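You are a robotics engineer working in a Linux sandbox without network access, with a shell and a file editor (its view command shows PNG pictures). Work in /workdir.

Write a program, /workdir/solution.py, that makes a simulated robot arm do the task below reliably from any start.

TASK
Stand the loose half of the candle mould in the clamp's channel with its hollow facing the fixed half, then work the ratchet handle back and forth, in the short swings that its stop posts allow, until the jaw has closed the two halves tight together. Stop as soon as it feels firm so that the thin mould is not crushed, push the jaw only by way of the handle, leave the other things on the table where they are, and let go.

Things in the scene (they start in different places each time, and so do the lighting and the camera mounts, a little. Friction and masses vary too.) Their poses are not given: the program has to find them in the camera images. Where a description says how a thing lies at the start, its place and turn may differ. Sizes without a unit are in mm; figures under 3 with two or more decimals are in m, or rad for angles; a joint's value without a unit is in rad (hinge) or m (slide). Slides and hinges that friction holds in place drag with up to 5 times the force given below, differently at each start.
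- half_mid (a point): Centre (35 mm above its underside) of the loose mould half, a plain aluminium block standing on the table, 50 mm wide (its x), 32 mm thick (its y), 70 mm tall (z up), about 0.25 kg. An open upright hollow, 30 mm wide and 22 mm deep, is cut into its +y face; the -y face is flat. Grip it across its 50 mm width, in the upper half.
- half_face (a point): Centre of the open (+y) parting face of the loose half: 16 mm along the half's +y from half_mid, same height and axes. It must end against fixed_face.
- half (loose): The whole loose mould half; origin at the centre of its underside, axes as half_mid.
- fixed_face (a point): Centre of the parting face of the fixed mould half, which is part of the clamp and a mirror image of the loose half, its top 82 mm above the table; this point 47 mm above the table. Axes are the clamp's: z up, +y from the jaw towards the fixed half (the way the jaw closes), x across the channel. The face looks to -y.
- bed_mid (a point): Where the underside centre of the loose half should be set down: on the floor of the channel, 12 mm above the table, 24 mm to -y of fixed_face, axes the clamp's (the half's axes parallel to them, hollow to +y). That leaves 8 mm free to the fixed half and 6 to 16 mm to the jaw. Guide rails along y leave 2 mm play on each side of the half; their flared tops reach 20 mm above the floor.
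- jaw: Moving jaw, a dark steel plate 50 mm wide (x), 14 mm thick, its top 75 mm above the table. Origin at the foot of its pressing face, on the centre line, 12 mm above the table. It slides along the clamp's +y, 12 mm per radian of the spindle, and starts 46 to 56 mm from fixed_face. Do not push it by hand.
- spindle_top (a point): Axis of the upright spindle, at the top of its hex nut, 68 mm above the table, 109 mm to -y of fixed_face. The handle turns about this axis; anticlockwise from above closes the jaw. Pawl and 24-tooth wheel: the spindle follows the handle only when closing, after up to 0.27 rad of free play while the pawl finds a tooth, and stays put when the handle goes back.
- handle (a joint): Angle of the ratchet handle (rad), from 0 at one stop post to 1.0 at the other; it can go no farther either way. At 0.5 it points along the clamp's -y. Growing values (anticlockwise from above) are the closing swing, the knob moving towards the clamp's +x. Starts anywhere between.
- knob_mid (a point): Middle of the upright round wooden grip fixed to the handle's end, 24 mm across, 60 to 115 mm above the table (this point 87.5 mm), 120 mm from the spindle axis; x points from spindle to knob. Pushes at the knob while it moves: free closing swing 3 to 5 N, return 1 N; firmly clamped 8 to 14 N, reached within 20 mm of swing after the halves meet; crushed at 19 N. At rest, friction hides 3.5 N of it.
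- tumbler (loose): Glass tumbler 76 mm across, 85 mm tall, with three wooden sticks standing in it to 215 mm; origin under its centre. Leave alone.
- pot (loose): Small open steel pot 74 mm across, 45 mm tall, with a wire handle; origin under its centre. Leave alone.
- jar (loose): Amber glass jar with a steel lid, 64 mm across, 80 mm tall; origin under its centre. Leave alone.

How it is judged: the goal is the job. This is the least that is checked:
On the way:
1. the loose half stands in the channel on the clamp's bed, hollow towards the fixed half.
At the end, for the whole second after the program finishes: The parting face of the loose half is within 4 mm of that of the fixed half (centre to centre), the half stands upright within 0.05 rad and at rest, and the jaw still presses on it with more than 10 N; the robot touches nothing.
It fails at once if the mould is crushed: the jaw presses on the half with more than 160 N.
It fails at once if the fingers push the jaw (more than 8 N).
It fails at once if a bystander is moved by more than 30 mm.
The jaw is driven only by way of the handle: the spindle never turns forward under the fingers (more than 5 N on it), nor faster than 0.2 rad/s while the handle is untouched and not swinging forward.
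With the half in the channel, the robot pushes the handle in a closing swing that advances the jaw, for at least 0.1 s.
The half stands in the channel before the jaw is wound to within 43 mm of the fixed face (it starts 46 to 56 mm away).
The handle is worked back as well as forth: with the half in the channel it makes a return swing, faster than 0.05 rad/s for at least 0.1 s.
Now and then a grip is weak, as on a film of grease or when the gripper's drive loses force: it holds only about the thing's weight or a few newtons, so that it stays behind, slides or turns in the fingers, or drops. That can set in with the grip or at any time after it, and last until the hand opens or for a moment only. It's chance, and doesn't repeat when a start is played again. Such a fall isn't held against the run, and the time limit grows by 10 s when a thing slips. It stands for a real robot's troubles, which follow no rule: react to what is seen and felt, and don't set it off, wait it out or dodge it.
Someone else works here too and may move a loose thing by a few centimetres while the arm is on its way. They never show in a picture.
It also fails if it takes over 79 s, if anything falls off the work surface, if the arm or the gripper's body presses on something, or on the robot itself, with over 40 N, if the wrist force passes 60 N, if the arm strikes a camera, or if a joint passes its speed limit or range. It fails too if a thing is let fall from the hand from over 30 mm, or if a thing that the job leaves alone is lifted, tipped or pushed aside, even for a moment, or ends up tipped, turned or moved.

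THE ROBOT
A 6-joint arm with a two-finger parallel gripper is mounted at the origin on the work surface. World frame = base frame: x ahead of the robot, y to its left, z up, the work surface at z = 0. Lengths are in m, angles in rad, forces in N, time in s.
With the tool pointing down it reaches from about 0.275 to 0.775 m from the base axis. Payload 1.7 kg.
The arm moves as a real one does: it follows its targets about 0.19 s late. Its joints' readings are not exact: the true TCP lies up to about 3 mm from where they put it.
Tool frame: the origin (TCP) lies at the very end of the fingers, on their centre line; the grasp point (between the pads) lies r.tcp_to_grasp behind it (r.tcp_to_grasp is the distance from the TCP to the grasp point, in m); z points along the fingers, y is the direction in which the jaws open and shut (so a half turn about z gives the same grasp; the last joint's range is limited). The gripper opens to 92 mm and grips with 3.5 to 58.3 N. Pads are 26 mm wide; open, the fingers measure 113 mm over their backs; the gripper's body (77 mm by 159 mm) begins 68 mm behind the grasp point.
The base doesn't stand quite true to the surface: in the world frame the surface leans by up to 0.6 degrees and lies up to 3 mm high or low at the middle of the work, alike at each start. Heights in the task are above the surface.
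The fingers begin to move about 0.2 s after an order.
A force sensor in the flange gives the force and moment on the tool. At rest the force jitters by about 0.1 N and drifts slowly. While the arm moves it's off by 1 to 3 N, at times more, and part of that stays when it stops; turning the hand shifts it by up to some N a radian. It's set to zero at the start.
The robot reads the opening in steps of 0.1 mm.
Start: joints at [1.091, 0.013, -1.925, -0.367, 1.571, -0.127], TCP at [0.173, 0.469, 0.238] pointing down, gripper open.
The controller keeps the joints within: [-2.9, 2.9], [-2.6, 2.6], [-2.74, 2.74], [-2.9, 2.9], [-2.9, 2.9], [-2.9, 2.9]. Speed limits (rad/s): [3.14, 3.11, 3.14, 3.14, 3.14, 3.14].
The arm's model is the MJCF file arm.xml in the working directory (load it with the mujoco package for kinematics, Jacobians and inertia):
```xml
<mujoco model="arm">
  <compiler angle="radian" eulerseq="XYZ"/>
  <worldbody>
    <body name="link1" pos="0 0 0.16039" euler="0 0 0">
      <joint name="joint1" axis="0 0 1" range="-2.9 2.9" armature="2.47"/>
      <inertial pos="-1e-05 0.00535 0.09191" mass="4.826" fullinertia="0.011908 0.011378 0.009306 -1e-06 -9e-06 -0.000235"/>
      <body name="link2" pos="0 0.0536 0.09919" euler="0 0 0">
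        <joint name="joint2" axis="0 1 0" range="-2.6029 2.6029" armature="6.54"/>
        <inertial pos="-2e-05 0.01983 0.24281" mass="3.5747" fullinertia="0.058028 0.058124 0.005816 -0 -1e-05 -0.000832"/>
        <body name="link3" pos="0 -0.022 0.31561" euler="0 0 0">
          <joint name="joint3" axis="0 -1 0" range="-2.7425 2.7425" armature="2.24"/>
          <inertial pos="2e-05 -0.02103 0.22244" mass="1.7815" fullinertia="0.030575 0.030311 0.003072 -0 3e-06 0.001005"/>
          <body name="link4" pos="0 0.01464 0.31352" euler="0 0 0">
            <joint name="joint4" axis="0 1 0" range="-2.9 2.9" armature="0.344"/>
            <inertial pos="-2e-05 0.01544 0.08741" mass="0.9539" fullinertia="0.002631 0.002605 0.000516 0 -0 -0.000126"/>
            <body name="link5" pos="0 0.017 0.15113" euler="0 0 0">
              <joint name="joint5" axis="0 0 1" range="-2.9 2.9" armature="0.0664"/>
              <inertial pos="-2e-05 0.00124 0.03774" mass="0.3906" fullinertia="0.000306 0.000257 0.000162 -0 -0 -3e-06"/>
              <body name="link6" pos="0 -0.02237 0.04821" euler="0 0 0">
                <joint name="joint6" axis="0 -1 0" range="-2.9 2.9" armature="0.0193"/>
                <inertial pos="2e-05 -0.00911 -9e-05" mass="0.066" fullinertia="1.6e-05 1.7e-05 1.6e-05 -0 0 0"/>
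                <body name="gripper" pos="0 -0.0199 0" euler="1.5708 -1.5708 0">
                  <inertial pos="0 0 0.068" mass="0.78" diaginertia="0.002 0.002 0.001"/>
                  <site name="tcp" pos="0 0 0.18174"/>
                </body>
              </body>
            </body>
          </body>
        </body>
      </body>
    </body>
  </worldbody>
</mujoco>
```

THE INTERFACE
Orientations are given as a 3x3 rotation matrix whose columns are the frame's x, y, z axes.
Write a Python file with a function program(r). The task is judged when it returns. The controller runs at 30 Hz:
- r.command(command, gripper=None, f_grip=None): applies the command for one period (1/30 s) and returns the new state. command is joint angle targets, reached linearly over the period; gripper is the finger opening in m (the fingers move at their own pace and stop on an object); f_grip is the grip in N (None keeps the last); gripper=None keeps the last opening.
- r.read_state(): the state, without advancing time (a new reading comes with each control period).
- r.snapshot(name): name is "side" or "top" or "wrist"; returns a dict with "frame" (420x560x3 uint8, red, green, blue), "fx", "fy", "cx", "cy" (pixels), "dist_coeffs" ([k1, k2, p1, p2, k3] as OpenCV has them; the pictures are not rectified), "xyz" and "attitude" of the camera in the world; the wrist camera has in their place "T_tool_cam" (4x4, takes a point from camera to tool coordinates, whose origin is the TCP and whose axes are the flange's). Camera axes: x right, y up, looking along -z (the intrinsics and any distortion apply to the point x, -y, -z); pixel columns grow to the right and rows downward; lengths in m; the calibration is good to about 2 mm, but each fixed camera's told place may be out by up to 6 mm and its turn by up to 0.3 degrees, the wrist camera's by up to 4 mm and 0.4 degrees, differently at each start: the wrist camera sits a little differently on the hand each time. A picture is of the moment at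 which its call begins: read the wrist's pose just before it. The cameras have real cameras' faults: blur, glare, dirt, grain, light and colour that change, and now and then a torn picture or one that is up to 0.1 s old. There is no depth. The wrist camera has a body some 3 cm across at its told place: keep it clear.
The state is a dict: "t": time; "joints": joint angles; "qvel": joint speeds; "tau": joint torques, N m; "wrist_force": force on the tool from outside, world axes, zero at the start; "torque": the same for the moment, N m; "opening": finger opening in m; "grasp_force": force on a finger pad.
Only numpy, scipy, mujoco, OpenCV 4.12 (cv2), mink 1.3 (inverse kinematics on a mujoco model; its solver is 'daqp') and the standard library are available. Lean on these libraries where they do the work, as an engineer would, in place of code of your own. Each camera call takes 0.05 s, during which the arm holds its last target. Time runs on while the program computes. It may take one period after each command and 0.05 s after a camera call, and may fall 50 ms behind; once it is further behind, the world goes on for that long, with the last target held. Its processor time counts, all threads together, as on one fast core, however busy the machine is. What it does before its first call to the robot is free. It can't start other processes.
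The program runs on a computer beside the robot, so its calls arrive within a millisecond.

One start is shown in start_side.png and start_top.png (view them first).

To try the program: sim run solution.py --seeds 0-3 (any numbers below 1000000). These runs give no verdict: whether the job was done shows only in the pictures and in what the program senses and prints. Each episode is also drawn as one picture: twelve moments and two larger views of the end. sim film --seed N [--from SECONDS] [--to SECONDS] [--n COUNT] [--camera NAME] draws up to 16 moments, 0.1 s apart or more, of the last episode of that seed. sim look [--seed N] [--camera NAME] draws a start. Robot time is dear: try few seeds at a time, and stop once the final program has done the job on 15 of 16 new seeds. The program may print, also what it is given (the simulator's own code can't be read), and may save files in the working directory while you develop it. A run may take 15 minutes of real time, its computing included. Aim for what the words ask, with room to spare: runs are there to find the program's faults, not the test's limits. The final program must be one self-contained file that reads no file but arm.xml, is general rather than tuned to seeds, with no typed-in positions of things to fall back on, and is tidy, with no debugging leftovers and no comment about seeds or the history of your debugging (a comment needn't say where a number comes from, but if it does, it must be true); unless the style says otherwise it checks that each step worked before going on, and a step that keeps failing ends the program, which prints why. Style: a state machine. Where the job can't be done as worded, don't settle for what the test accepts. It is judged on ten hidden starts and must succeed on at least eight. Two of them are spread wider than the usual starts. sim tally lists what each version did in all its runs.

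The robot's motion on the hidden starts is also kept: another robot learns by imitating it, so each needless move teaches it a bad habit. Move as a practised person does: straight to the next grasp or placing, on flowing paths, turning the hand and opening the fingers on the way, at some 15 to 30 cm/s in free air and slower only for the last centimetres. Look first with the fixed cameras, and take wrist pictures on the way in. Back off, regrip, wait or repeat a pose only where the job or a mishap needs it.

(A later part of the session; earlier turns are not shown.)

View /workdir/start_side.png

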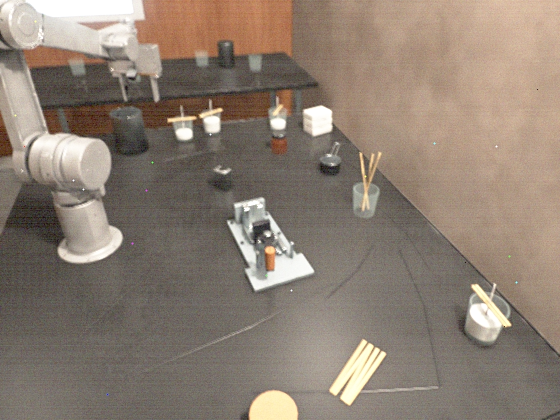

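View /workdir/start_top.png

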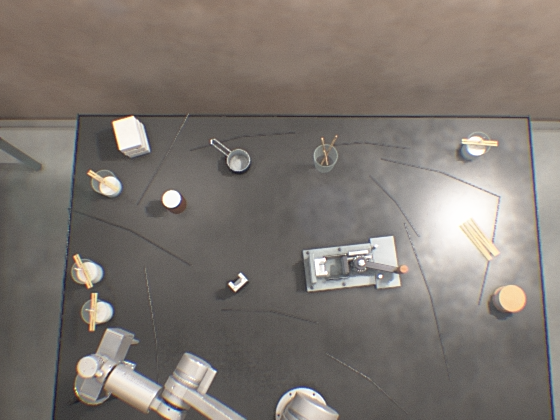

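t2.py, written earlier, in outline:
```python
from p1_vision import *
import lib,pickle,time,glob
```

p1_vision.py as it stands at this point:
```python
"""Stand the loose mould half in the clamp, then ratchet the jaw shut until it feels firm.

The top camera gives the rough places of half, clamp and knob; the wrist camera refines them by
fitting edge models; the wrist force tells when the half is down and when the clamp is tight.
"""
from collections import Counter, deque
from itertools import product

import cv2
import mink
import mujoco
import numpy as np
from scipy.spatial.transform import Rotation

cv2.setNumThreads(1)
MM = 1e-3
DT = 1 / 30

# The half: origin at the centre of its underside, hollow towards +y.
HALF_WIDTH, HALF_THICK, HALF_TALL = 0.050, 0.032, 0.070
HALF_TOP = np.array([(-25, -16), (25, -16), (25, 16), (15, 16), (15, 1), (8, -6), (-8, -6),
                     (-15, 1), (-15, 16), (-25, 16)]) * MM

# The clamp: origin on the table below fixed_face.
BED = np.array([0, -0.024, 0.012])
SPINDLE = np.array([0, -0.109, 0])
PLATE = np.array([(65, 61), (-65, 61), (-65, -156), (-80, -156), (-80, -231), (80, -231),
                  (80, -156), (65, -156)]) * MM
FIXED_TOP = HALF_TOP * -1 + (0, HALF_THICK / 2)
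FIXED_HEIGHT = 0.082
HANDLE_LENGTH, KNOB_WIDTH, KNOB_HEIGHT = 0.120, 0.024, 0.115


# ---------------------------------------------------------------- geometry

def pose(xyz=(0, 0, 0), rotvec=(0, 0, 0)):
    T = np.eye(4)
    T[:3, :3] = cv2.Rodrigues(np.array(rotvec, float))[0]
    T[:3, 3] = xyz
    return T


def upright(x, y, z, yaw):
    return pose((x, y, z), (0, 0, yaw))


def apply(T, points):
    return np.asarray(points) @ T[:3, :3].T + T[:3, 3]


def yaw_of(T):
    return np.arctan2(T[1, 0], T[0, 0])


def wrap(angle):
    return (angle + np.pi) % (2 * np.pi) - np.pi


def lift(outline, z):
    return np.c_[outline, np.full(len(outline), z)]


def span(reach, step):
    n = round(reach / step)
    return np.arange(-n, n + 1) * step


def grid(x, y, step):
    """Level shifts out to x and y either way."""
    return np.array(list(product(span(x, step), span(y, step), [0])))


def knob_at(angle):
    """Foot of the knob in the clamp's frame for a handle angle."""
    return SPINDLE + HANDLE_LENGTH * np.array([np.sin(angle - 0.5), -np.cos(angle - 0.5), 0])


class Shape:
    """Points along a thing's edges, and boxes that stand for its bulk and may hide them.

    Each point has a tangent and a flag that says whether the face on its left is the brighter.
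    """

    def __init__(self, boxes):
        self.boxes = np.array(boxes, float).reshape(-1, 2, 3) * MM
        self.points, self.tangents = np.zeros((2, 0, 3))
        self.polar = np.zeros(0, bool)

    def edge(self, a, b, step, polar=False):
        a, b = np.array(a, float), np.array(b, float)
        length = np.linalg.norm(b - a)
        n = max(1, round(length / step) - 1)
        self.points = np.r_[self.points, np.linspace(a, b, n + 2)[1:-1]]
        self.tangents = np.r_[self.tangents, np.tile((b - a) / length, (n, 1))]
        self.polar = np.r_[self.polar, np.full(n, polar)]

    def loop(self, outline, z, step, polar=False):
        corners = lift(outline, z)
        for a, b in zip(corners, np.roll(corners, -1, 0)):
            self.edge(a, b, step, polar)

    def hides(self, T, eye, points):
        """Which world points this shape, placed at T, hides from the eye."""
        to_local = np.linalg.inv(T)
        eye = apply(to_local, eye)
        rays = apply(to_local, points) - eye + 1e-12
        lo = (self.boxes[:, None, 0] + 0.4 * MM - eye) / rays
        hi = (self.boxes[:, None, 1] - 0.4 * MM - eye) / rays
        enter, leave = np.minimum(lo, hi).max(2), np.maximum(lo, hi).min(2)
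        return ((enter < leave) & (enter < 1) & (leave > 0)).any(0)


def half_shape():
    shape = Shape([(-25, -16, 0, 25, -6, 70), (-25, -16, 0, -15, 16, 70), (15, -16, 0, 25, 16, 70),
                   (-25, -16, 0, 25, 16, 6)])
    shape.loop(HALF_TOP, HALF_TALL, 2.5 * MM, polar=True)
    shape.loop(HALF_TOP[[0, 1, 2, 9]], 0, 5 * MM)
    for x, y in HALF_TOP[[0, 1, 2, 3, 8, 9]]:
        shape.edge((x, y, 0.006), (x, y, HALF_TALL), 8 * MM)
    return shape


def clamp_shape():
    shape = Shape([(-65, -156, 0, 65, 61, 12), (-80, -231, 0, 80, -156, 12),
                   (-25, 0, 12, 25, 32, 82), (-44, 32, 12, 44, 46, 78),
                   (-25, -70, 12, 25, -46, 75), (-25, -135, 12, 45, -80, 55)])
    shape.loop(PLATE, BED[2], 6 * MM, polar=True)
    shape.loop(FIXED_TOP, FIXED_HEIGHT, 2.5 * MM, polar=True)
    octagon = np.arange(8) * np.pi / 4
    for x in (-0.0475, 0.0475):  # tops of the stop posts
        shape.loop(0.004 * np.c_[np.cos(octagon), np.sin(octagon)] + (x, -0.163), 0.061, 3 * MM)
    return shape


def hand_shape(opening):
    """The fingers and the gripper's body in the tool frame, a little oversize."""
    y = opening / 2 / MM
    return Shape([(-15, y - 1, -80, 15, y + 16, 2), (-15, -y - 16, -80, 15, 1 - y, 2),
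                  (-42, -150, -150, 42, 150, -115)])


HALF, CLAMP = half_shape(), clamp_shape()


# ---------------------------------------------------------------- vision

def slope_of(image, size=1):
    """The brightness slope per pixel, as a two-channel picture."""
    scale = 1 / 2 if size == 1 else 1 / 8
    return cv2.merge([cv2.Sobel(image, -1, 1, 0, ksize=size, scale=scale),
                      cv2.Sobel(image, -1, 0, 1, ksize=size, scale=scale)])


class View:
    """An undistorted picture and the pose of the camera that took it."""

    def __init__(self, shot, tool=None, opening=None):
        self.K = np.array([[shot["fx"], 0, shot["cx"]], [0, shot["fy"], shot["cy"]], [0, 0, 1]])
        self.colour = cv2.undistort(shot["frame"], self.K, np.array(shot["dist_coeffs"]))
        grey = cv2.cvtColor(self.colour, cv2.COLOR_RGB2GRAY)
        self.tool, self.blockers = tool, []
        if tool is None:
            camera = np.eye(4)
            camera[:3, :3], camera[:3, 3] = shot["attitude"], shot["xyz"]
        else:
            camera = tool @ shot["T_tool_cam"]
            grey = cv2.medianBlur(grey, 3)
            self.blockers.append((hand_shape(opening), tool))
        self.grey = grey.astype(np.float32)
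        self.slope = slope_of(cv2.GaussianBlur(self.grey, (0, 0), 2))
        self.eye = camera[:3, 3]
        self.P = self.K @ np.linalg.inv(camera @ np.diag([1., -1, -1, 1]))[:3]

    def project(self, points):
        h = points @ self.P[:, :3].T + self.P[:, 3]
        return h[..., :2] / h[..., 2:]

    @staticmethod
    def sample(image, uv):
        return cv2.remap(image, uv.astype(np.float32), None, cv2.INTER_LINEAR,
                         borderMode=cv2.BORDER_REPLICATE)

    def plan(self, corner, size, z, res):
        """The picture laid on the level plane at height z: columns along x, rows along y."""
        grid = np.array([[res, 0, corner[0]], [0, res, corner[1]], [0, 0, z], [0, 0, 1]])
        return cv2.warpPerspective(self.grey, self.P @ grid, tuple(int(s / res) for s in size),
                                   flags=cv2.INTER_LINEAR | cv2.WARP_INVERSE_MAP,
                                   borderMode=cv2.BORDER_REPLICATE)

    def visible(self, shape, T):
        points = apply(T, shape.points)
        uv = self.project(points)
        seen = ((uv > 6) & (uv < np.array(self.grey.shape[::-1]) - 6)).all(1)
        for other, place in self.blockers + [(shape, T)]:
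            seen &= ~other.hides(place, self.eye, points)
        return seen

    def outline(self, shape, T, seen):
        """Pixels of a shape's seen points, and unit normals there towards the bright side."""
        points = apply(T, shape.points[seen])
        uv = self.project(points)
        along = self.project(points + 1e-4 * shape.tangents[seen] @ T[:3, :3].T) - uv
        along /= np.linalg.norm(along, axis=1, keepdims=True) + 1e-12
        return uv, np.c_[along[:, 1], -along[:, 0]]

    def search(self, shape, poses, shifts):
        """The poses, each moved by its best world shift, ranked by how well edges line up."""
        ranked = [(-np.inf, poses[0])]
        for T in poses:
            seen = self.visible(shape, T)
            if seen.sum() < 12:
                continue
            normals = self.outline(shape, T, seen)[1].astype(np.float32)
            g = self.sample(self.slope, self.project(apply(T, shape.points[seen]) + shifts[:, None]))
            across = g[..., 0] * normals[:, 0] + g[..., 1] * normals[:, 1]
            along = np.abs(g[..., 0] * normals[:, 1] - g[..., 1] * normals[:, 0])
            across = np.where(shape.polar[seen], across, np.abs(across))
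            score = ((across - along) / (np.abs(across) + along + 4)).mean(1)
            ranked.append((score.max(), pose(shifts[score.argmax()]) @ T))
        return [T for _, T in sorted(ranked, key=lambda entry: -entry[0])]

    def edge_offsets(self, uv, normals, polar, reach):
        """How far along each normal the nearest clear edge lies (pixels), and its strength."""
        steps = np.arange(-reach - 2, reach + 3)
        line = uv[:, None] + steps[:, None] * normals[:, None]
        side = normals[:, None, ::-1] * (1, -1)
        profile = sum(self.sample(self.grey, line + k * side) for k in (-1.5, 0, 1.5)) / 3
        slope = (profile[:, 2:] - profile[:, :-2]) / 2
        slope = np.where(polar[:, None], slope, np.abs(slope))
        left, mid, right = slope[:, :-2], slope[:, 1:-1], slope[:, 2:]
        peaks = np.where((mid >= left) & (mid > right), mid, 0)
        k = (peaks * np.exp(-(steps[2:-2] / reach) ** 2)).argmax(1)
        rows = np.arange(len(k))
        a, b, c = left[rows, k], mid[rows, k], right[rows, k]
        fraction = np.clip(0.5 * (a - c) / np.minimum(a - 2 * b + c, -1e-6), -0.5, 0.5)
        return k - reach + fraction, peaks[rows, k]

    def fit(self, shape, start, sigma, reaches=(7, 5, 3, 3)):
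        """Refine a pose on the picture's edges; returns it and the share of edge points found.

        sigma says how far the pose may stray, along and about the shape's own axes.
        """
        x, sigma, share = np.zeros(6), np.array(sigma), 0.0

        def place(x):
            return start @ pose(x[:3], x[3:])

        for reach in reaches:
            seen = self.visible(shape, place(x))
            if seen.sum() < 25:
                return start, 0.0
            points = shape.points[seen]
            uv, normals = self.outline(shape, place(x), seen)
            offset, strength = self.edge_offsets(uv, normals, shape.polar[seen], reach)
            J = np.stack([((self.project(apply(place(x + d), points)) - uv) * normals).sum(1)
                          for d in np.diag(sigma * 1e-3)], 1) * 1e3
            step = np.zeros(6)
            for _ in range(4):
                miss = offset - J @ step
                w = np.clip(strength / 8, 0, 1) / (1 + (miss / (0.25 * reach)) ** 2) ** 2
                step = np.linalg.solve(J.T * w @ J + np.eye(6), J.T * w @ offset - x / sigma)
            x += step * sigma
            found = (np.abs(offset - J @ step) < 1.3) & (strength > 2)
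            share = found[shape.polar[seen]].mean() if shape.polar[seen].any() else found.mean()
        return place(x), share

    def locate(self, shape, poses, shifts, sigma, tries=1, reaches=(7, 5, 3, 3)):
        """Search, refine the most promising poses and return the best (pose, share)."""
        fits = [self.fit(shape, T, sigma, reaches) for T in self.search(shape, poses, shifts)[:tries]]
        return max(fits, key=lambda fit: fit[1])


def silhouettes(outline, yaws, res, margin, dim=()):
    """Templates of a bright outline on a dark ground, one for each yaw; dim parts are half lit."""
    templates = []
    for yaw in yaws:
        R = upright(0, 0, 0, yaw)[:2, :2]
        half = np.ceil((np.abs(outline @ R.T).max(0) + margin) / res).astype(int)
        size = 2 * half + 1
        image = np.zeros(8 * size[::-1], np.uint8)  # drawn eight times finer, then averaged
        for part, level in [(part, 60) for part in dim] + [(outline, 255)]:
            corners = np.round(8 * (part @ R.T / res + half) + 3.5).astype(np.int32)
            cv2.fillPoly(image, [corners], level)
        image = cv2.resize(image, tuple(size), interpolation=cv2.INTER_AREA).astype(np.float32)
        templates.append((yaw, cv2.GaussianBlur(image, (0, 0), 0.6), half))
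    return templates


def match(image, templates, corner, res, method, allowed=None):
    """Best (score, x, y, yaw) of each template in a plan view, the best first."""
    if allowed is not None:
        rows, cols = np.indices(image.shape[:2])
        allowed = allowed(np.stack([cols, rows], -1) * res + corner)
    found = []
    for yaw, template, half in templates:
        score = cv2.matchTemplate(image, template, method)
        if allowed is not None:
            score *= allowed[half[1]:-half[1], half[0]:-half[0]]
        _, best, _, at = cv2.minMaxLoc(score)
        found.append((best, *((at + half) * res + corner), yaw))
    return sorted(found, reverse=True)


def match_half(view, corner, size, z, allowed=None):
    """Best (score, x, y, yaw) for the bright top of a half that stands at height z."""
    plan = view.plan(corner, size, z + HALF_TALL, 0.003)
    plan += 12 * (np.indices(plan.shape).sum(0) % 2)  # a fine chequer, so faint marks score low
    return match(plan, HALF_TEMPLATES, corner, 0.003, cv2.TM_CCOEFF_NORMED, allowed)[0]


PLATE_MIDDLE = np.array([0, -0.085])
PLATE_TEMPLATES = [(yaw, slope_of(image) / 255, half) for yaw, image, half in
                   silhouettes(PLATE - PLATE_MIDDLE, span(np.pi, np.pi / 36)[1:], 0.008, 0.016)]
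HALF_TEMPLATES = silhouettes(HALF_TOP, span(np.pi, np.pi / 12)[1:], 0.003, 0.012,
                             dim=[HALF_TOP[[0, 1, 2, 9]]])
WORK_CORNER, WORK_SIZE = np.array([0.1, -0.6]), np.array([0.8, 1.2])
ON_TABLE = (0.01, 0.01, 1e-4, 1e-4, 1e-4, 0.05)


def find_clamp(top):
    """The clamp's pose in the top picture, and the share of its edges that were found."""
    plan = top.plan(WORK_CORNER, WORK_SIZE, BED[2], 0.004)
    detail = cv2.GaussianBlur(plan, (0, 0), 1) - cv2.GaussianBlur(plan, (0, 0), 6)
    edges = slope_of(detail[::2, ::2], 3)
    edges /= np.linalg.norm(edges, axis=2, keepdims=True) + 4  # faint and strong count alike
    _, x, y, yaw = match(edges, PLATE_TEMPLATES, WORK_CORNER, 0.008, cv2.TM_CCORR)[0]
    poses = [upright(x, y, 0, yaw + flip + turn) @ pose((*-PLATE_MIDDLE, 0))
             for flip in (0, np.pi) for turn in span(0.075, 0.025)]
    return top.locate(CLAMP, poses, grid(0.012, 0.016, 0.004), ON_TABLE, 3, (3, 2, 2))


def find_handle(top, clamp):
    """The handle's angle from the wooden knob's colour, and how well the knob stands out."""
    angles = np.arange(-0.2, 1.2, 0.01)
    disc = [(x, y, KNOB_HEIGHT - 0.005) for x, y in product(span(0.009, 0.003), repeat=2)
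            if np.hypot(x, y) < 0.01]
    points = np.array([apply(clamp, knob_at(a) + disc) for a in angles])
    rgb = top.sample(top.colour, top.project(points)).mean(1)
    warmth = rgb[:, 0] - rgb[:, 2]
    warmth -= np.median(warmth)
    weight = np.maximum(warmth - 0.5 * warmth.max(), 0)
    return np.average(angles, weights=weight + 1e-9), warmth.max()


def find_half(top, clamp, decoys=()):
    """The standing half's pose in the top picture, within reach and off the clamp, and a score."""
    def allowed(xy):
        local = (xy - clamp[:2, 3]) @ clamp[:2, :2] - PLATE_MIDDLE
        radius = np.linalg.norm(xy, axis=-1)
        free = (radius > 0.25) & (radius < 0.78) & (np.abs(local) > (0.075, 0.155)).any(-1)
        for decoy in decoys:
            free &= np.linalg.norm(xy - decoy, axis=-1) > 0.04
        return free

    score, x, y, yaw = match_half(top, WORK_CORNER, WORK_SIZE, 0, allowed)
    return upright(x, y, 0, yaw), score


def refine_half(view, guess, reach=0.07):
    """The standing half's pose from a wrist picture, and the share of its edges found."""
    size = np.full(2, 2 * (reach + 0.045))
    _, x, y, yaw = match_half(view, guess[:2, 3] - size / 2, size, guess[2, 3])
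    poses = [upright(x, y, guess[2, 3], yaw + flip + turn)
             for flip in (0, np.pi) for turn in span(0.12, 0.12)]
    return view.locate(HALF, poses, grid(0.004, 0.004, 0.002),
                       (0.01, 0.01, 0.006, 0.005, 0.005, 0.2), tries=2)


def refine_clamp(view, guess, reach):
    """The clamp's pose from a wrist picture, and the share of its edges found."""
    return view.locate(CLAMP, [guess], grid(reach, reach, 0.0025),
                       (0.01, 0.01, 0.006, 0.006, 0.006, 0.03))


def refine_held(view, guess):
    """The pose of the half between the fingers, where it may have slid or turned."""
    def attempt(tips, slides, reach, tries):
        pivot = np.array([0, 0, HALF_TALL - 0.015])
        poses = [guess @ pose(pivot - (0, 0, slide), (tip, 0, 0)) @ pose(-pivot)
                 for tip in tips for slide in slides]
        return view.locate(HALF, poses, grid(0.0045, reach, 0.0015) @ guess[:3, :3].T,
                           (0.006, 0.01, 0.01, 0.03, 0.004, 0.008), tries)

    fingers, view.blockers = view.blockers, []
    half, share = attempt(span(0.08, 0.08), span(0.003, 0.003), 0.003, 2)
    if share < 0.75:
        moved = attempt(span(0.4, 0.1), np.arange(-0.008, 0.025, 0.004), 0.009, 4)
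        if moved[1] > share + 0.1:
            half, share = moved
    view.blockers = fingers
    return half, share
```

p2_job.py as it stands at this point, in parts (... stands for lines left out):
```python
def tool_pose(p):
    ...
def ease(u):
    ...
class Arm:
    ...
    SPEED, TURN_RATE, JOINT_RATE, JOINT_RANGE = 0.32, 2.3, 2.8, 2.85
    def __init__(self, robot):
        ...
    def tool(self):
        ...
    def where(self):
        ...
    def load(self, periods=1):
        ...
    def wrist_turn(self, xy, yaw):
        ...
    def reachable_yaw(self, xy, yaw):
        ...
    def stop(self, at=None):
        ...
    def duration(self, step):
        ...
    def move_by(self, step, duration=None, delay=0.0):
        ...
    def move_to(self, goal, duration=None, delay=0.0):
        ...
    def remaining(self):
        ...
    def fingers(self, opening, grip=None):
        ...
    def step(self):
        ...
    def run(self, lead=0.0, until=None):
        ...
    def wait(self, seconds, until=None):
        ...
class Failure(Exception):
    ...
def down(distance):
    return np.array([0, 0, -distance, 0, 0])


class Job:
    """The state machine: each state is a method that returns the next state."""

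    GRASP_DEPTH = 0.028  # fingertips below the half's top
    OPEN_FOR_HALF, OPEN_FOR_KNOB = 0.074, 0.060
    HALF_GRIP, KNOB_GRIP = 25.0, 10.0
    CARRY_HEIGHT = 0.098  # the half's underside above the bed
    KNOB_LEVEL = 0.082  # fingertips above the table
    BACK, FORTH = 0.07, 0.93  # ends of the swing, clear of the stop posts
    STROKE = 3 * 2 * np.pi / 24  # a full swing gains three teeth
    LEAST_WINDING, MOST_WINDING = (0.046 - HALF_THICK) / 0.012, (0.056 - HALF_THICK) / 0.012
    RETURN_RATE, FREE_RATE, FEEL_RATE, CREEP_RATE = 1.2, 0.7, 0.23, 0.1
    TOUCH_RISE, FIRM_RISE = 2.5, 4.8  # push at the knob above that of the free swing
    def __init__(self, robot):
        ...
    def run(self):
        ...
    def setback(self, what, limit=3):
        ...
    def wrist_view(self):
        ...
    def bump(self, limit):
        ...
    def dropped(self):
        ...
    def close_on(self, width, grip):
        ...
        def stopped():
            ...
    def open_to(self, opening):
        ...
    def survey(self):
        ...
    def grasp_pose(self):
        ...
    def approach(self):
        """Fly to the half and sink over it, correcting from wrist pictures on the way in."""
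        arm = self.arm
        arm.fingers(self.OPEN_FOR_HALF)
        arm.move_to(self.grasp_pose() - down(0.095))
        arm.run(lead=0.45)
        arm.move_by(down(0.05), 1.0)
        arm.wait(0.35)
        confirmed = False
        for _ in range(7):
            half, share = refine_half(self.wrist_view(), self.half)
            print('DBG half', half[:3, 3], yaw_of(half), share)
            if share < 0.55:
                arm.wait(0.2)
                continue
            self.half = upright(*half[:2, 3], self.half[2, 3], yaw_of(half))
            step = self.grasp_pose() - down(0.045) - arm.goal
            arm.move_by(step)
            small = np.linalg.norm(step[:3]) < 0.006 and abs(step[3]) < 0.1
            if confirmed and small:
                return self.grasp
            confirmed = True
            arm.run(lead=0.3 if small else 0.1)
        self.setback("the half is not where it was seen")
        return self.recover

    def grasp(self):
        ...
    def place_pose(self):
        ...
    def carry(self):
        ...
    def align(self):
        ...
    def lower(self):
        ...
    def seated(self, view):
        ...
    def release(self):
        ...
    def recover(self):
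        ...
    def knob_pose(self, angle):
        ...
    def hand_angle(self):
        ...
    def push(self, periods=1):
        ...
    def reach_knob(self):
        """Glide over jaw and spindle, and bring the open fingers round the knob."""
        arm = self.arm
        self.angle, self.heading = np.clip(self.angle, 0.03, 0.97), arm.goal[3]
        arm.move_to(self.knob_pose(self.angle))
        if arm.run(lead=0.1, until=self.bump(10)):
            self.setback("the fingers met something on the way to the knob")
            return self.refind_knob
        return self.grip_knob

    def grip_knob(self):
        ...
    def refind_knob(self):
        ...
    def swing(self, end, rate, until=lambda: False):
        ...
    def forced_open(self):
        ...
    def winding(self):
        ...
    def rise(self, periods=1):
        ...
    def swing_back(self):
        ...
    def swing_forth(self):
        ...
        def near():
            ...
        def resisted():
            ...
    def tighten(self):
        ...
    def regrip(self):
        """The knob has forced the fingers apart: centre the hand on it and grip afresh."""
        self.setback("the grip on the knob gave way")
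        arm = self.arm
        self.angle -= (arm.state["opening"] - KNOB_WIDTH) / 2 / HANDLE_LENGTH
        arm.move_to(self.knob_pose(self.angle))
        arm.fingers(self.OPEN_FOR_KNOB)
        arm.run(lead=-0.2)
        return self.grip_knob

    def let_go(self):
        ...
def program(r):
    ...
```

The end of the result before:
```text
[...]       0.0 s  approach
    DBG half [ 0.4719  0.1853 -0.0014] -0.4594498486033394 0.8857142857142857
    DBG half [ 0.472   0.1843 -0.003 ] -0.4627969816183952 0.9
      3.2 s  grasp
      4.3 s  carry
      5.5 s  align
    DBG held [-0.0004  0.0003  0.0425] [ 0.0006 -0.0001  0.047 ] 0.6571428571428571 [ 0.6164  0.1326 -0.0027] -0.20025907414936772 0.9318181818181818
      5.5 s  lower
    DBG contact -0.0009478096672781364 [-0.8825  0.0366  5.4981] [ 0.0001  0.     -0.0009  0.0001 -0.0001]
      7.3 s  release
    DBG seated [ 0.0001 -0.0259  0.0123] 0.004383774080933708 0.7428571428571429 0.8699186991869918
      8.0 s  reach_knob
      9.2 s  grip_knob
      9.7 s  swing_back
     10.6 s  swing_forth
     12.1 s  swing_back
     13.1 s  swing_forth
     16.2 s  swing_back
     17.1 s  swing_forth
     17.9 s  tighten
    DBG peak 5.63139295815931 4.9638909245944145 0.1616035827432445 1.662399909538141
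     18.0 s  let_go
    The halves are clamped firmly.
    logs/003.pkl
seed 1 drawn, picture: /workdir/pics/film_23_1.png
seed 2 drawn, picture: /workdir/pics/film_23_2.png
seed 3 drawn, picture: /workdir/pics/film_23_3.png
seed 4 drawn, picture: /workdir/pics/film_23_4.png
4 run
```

```bash
cd /workdir; python plot.py 2 3; cat > t7.py <<'E'
from t2 import *
import sys
ims=[]
for n in map(int,sys.argv[1:]):
    log,shots,note=pickle.load(open(f'logs/{n:03d}.pkl','rb'))
    C=note[0];row=[];W=[s for s in shots if s[0]=='wrist']
    for k in (-2,-1):
        _,st,sh=W[k];v=View(sh,lib.fk(st['joints']),st['opening'])
        if k==-2: 
            g=C@pose(BED+(0,0,.098));g[:2,3]=v.tool[:2,3];t=time.time();H,s=refine_held(v,g);print(time.time()-t)
        else: H,s=refine_half(v,C@pose(BED),.01)
        b=v.blockers;v.blockers=[];im=draw(v,HALF,H,None,2,(0,0,255));row.append(im[250:720,380:850])
        print(n,(np.linalg.inv(v.tool)@H)[:3,3].round(4),s)
    ims.append(np.vstack(row))
cv2.imwrite('m2.png',np.hstack(ims))
E
OMP_NUM_THREADS=1 python t7.py 2 3 4 5
```

View /workdir/m.png

View /workdir/m2.png

```text
0.06321024894714355
2 [ 0.0015 -0.0031  0.0445] 0.7142857142857143
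2 [-0.0009  0.0021  0.0587] 0.7857142857142857
0.06272745132446289
3 [-0.0007  0.0001  0.0466] 0.6857142857142857
3 [0.0148 0.0092 0.0568] 0.4
0.008623361587524414
4 [-0.0009  0.0005  0.0454] 0.7857142857142857
4 [-0.     -0.0032  0.0566] 0.8571428571428571
0.06164884567260742
5 [-0.0017  0.0005  0.0444] 0.7142857142857143
5 [-0.0008  0.0046  0.054 ] 0.5428571428571428
```

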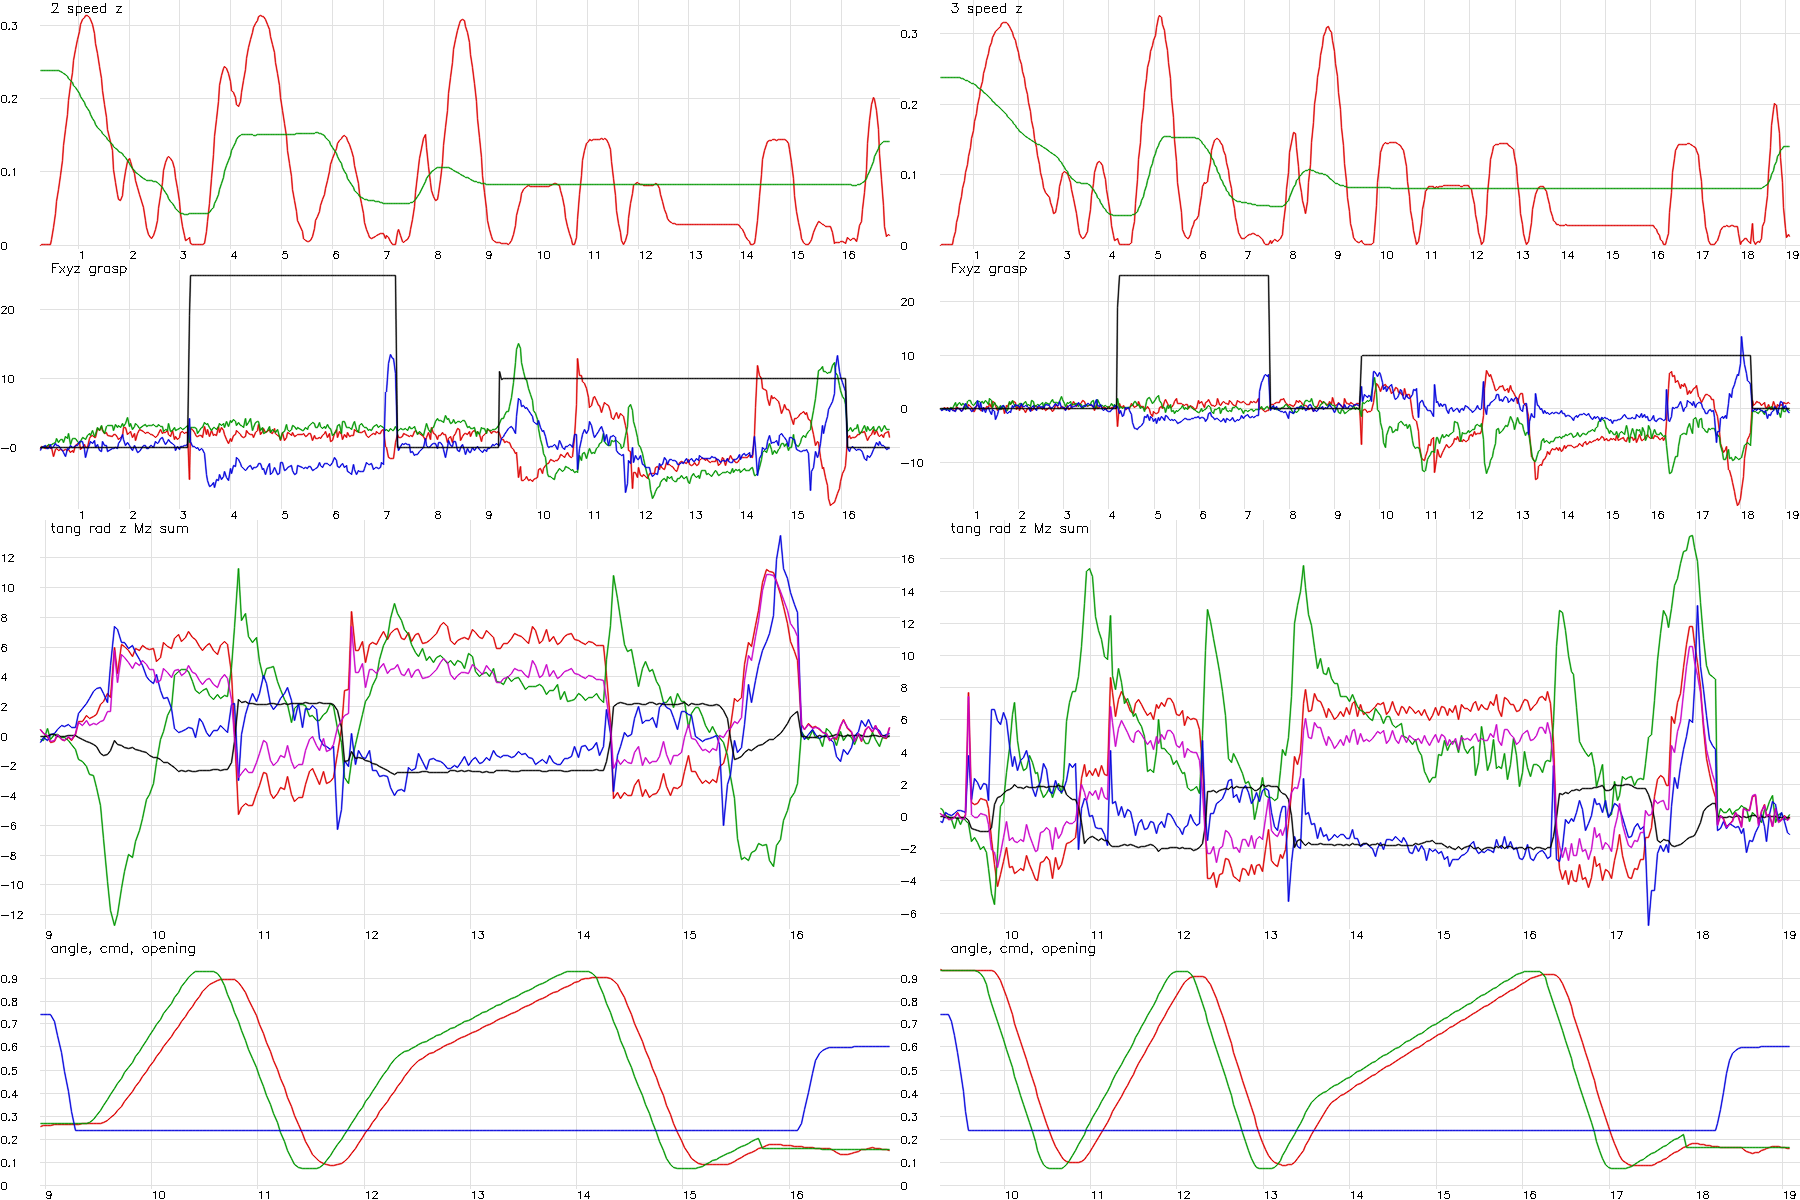

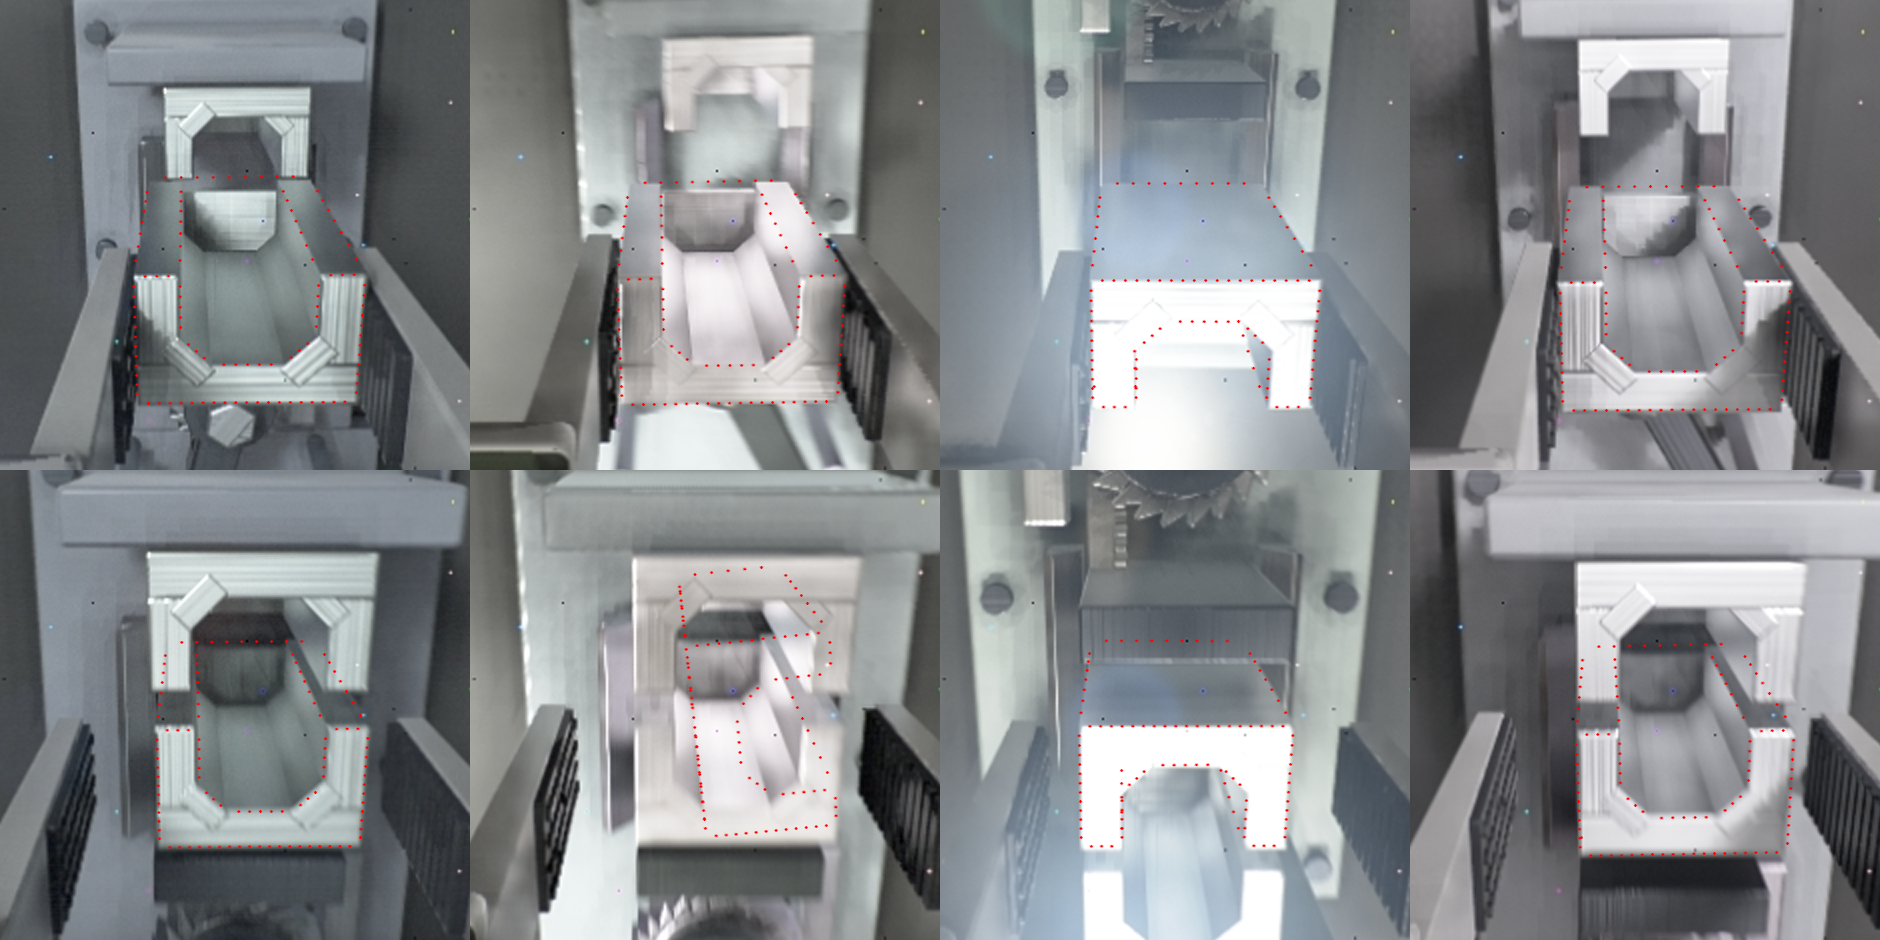

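```bash
cd /workdir; python - <<'E'
s=open('p1_vision.py').read()
s=s.replace("across = np.where(shape.polar[seen], across, np.abs(across))","across = np.maximum(across, -across * np.where(shape.polar[seen], REVERSED, 1))")
s=s.replace("slope = np.where(polar[:, None], slope, np.abs(slope))","slope = np.maximum(slope, -slope * np.where(polar, REVERSED, 1)[:, None])")
s=s.replace("DT = 1 / 30\n","DT = 1 / 30\nREVERSED = 0.4  # weight of an edge whose bright side is not the expected one\n")
open('p1_vision.py','w').write(s)
s=open('p2_job.py').read()
s=s.replace("0.07, 0.93  #","0.055, 0.945  #")
s=s.replace("arm.move_by(down(0.05), 1.0)","arm.move_by(down(0.05), 1.1)").replace("arm.run(lead=0.3 if small else 0.1)","arm.run(lead=0.45 if small else 0.25)")
s=s.replace("""            small = np.linalg.norm(step[:3]) < 0.006 and abs(step[3]) < 0.1
""","""            small = np.linalg.norm(step[:3]) < (0.006 if confirmed else 0.016) and abs(step[3]) < 0.16
""")
s=s.replace("""        arm.move_to(self.knob_pose(self.angle))
        if arm.run(lead=0.1, until=self.bump(10)):""","""        arm.fingers(self.OPEN_FOR_KNOB)
        arm.move_to(self.knob_pose(self.angle))
        if arm.run(lead=0.1, until=self.bump(10)):""")
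s=s.replace("OPEN_FOR_KNOB = 0.074, 0.060","OPEN_FOR_KNOB = 0.074, 0.064")
open('p2_job.py','w').write(s)
E
OMP_NUM_THREADS=1 python t2.py | awk 'NR%2' | cut -c1-60;OMP_NUM_THREADS=1 python t7.py 2 3 4 5; cat p1_vision.py p2_job.py p3_dev.py > dev.py; sim run dev.py --seeds 5-14 > out.txt; grep -vE "s  (swing|survey|grasp|lower|align|approach|release|reach|grip|let_go|carry)|printed|drawn" out.txt | sed -E 's/([0-9]\.[0-9]{4})[0-9]+/\1/g; s/\(forces.*limit\)//'
```

```text
0 [0.4361 0.1005] 0.224 0.95 | 0.266 94 | [0.388 0.378] 0.26
1 [ 0.5368 -0.0808] -0.243 0.98 | 0.102 86 | [0.577 0.339] 1
2 [0.4361 0.03  ] 0.042 0.99 | 0.973 69 | [0.34 0.3 ] -1.05 
3 [ 0.6163 -0.0706] -0.112 0.99 | 0.262 79 | [0.541 0.339] 2
4 [0.6109 0.1293] -0.213 0.92 | 0.929 82 | [0.466 0.18 ] -0.
5 [0.6291 0.0528] -0.203 0.98 | 0.501 74 | [0.421 0.192] -2.
6 [0.5235 0.1009] -0.058 0.94 | 0.139 86 | [0.529 0.291] -1.
7 [ 0.4954 -0.063 ] -0.133 1.0 | 0.157 65 | [0.505 0.3  ] 0.
8 [ 0.5473 -0.0063] 0.143 0.99 | 0.152 76 | [0.511 0.273] -0
9 [0.5409 0.0349] 0.138 0.96 | 0.761 69 | [0.538 0.405] -1.8
10 [ 0.4985 -0.0588] -0.179 0.98 | 0.876 94 | [0.52  0.186] 
11 [ 0.5017 -0.0307] -0.23 0.78 | 0.186 33 | [0.52 0.39] -2.
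12 [ 0.5941 -0.0076] -0.161 0.97 | 0.999 73 | [0.415 0.309] 
13 [ 0.5915 -0.0518] -0.118 0.99 | 0.767 56 | [0.568 0.219] 
14 [0.5208 0.0784] 0.184 0.98 | 0.898 57 | [0.394 0.372] 2.3
15 [0.501  0.0185] -0.226 0.98 | 0.916 66 | [0.523 0.168] 1.
2 [390.2 365.1  -3.8] [2.000e-04 1.200e-03 2.255e-01] 1.0 0.
4 [ 4.384e+02  8.960e+01 -1.000e-01] [-0.0009  0.0046  0.232
6 [ 4.382e+02  8.950e+01 -2.000e-01] [-0.004   0.0047  0.231
8 [ 4.392e+02  9.490e+01 -1.000e-01] [-0.0022  0.      0.231
10 [444.9  92.1  -0.7] [-0.0034 -0.0006  0.2311] 1.0 0.01
12 [443.3  88.5  -0.7] [-0.0033 -0.0023  0.231 ] 0.98 0.011
0.06536316871643066
2 [ 0.0015 -0.0031  0.0445] 0.7142857142857143
2 [-0.0009  0.0021  0.0587] 0.7857142857142857
0.008803844451904297
3 [-0.0006  0.0001  0.0464] 0.8142857142857143
3 [0.0087 0.0124 0.0601] 0.6
0.008629560470581055
4 [-0.0009  0.0005  0.0454] 0.8
4 [-0.     -0.0032  0.0566] 0.8571428571428571
0.008727073669433594
5 [-0.0046  0.0008  0.0441] 0.7857142857142857
5 [-0.0015  0.0048  0.0547] 0.6857142857142857
seed 5: ran (21.3 s, 0.13 s of it while the program computed)
  peaks : {'wrist_N': 13.93, 'joint_speed': 0.44}
    DBG [ 0.6163 -0.0706] -0.1117 0.9859 0.9906 0.2621 0.2619 79.1351 [0.541 0.339] 2.6179 0.8704
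    DBG half [ 0.5437  0.3419 -0.0037] 2.5835 0.9428
    DBG half [ 0.5435  0.3415 -0.005 ] 2.5808 1.0
    DBG held [ 0.0002 -0.0006  0.0425] [-0.0004  0.0009  0.0482] 0.8142 [ 0.6176 -0.0716 -0.0017] -0.1036 0.9767
    DBG contact 8.7951e-05 [-0.353   0.9406  6.5407] [ 0.0003 -0.0001  0.0001 -0.     -0.0001]
    DBG seated [ 0.0012 -0.023   0.0128] 0.0072 0.9428 0.9560
     18.8 s  tighten
    DBG peak 5.9489 4.8094 0.4337 1.7424
    The halves are clamped firmly.
    logs/009.pkl
seed 6: ran (7.22 s, 0.12 s of it while the program computed)
  peaks : {'wrist_N': 3.12, 'joint_speed': 0.26}
    DBG [0.5235 0.1009] -0.0581 0.9436 0.9718 0.1392 0.1377 85.5675 [0.529 0.291] -1.3089 0.9130
    DBG half [0.5353 0.2955 0.0042] -1.3659 0.9428
    DBG half [0.5353 0.2951 0.0024] -1.3655 1.0
             the half slipped out of the fingers
      4.5 s  recover
    Stopped: recover
    logs/006.pkl
seed 7: ran (21.32 s, 0.12 s of it while the program computed)
  peaks : {'wrist_N': 14.16, 'joint_speed': 0.4}
    DBG [ 0.4954 -0.063 ] -0.1325 1.0 1.0 0.1568 0.1569 65.0405 [0.505 0.3  ] 0.5235 0.9300
    DBG half [0.503  0.3026 0.0012] 0.4864 1.0
    DBG half [0.5034 0.3023 0.    ] 0.4846 1.0
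    DBG held [ 0.0001 -0.0002  0.0427] [-0.0008 -0.0007  0.0449] 0.7285 [ 0.4941 -0.0603  0.0018] -0.1259 0.9928
    DBG contact -0.0006 [-0.7704 -1.0406  5.3819] [ 0.0004 -0.0001 -0.0006  0.      0.0003]
    DBG seated [ 0.0009 -0.0229  0.0139] 0.0321 0.6714 0.9512
     18.8 s  tighten
    DBG peak 6.5497 4.7340 0.4247 1.8386
    The halves are clamped firmly.
    logs/008.pkl
seed 8: ran (17.16 s, 0.12 s of it while the program computed)
  peaks : {'wrist_N': 14.42, 'joint_speed': 0.36}; upsets: ['half was moved 16 mm at 1.9 s']
    DBG [ 0.5473 -0.0063] 0.1425 0.9859 0.9906 0.1517 0.1521 76.3243 [0.511 0.273] -0.5235 0.9293
    DBG half [0.5185 0.2926 0.0023] -0.4420 0.9428
    DBG half [0.5179 0.2911 0.0002] -0.4346 0.6857
    DBG held [-0.0005  0.0004  0.0425] [ 0.0004 -0.0016  0.0433] 1.0 [ 0.547  -0.0032  0.001 ] 0.1475 0.9562
    DBG contact 0.0008 [-1.3124 -0.7633  6.7935] [ 0.0002 -0.0001  0.0009  0.0001  0.0003]
    DBG seated [ 0.0014 -0.025   0.013 ] -0.0008 0.8 0.9349
     14.6 s  tighten
    DBG peak 5.9150 4.3244 0.6831 1.3167
    The halves are clamped firmly.
    logs/007.pkl
seed 9: ran (22.65 s, 0.12 s of it while the program computed)
  peaks : {'wrist_N': 12.44, 'joint_speed': 0.68}; upsets: ['half was moved 22 mm at 1.8 s']
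    DBG [0.5409 0.0349] 0.1378 0.9624 0.9577 0.7606 0.7476 68.5405 [0.538 0.405] -1.8325 0.7972
    DBG half [ 0.5138  0.392  -0.0012] -1.7781 1.0
    DBG half [ 0.5139  0.3921 -0.0013] -1.7878 0.9285
    DBG held [-0.0002  0.      0.0425] [-0.0005  0.0017  0.0444] 0.8857 [0.536  0.0352 0.0004] 0.1460 0.9928
    DBG contact 0.0009 [-3.6027  0.588  11.506 ] [ 0.0006 -0.0005  0.0009 -0.0008  0.0008]
    DBG seated [ 0.0013 -0.0256  0.0109] -0.0030 0.7714 0.9268
     20.1 s  tighten
    DBG peak 6.0967 4.3167 0.4228 1.9386
    The halves are clamped firmly.
    logs/010.pkl
seed 10: ran (22.29 s, 0.12 s of it while the program computed)
  peaks : {'wrist_N': 15.46, 'joint_speed': 0.45}
    DBG [ 0.4985 -0.0588] -0.1792 0.9812 0.9718 0.8763 0.8773 93.7837 [0.52  0.186] 1.5707 0.8633
    DBG half [ 0.5213  0.1888 -0.001 ] 1.5883 1.0
    DBG half [ 0.5209  0.1885 -0.0024] 1.5885 1.0
    DBG held [-0.0002 -0.0002  0.0426] [ 0.0004 -0.0027  0.0452] 0.9 [ 0.5041 -0.0564 -0.0015] -0.1687 0.9545
    DBG contact 0.0013 [-1.1662  0.1975  7.7155] [ 0.0007 -0.0002  0.0013 -0.0002 -0.0003]
    DBG seated [ 0.0017 -0.0237  0.0142] -0.0093 0.9857 0.9175
     19.8 s  tighten
    DBG peak 7.5176 3.8845 0.4281 1.9439
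    The halves are clamped firmly.
    logs/012.pkl
seed 11: ran (17.76 s, 0.12 s of it while the program computed)
  peaks : {'wrist_N': 12.89, 'joint_speed': 0.56}
    DBG [ 0.5017 -0.0307] -0.2297 0.7793 0.9248 0.1856 0.1974 33.1891 [0.52 0.39] -2.8797 0.8143
    DBG half [ 0.5308  0.3911 -0.002 ] -2.8609 1.0
    DBG half [ 0.5307  0.3909 -0.0025] -2.8655 1.0
    DBG held [-0.0001 -0.0002  0.0426] [-0.001   0.0011  0.0468] 0.9 [ 0.5101 -0.0251 -0.0006] -0.2304 0.9583
    DBG contact 0.0005 [-2.3727  0.9212  6.8993] [ 0.0003 -0.0001  0.0005 -0.0001 -0.    ]
    DBG seated [ 0.0004 -0.0228  0.0115] 0.0016 0.8285 0.9239
     15.2 s  tighten
    DBG peak 5.6352 4.9796 0.6847 1.2844
    The halves are clamped firmly.
    logs/011.pkl
seed 12: ran (20.92 s, 0.12 s of it while the program computed)
  peaks : {'wrist_N': 15.07, 'joint_speed': 0.47}
    DBG [ 0.5941 -0.0076] -0.1614 0.9718 0.9718 0.9989 0.9981 72.9054 [0.415 0.309] 0.5235 0.9087
    DBG half [0.4098 0.3066 0.0025] 0.5945 1.0
    DBG half [0.4099 0.3063 0.0018] 0.5901 1.0
    DBG held [-0.     -0.0003  0.0428] [-0.0004 -0.0007  0.0423] 0.7142 [ 0.5927 -0.0091  0.0014] -0.1583 0.9124
    DBG contact 0.0019 [-2.1874 -1.208   6.4088] [ 0.0003 -0.0003  0.0019 -0.0004  0.0001]
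    DBG seated [ 0.0011 -0.0248  0.0129] 0.0008 0.7714 0.8606
     18.4 s  tighten
    DBG peak 8.0400 4.5363 0.1769 1.6927
    The halves are clamped firmly.
    logs/013.pkl
seed 13: ran (23.92 s, 0.12 s of it while the program computed)
  peaks : {'wrist_N': 13.56, 'joint_speed': 0.63}; upsets: ['half was moved 32 mm at 1.9 s']
    DBG [ 0.5915 -0.0518] -0.1177 0.9906 0.9859 0.7669 0.7692 56.2837 [0.568 0.219] -2.8797 0.9138
    DBG half [0.5459 0.1891 0.0011] -2.7604 1.0
    DBG half [0.5446 0.1912 0.0067] -2.7598 0.8142
    DBG held [0.0004 0.0001 0.0423] [-0.0019  0.0019  0.0408] 0.7428 [ 0.5832 -0.0529  0.0022] -0.1140 0.8125
    DBG contact 0.0019 [-2.1136 -1.0618  9.4302] [ 0.0006 -0.0002  0.0019 -0.0002 -0.0004]
    DBG seated [ 0.0008 -0.0222  0.0128] 0.0014 0.8 0.9069
     21.4 s  tighten
    DBG peak 6.1508 4.4179 0.4357 1.9515
    The halves are clamped firmly.
    logs/014.pkl
seed 14: ran (20.41 s, 0.11 s of it while the program computed)
  peaks : {'wrist_N': 15.11, 'joint_speed': 0.4}
    DBG [0.5208 0.0784] 0.1842 0.9812 0.9859 0.8981 0.8981 56.5135 [0.394 0.372] 2.3561 0.9014
    DBG half [0.3983 0.37   0.0047] 2.2060 0.8428
    DBG half [ 0.3975  0.3678 -0.0011] 2.2055 1.0
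    DBG held [-0.0003  0.      0.0427] [-0.0009  0.0006  0.0449] 0.8571 [ 0.5232  0.0764 -0.0002] 0.1856 0.9764
    DBG contact 0.0005 [-1.4256  0.7086  7.4136] [ 0.0003  0.      0.0005 -0.0001 -0.0003]
    DBG seated [ 0.0011 -0.0234  0.011 ] -0.0038 0.8142 0.9
     17.9 s  tighten
    DBG peak 5.7228 4.4643 0.1603 1.6761
    The halves are clamped firmly.
    logs/015.pkl
10 run
```

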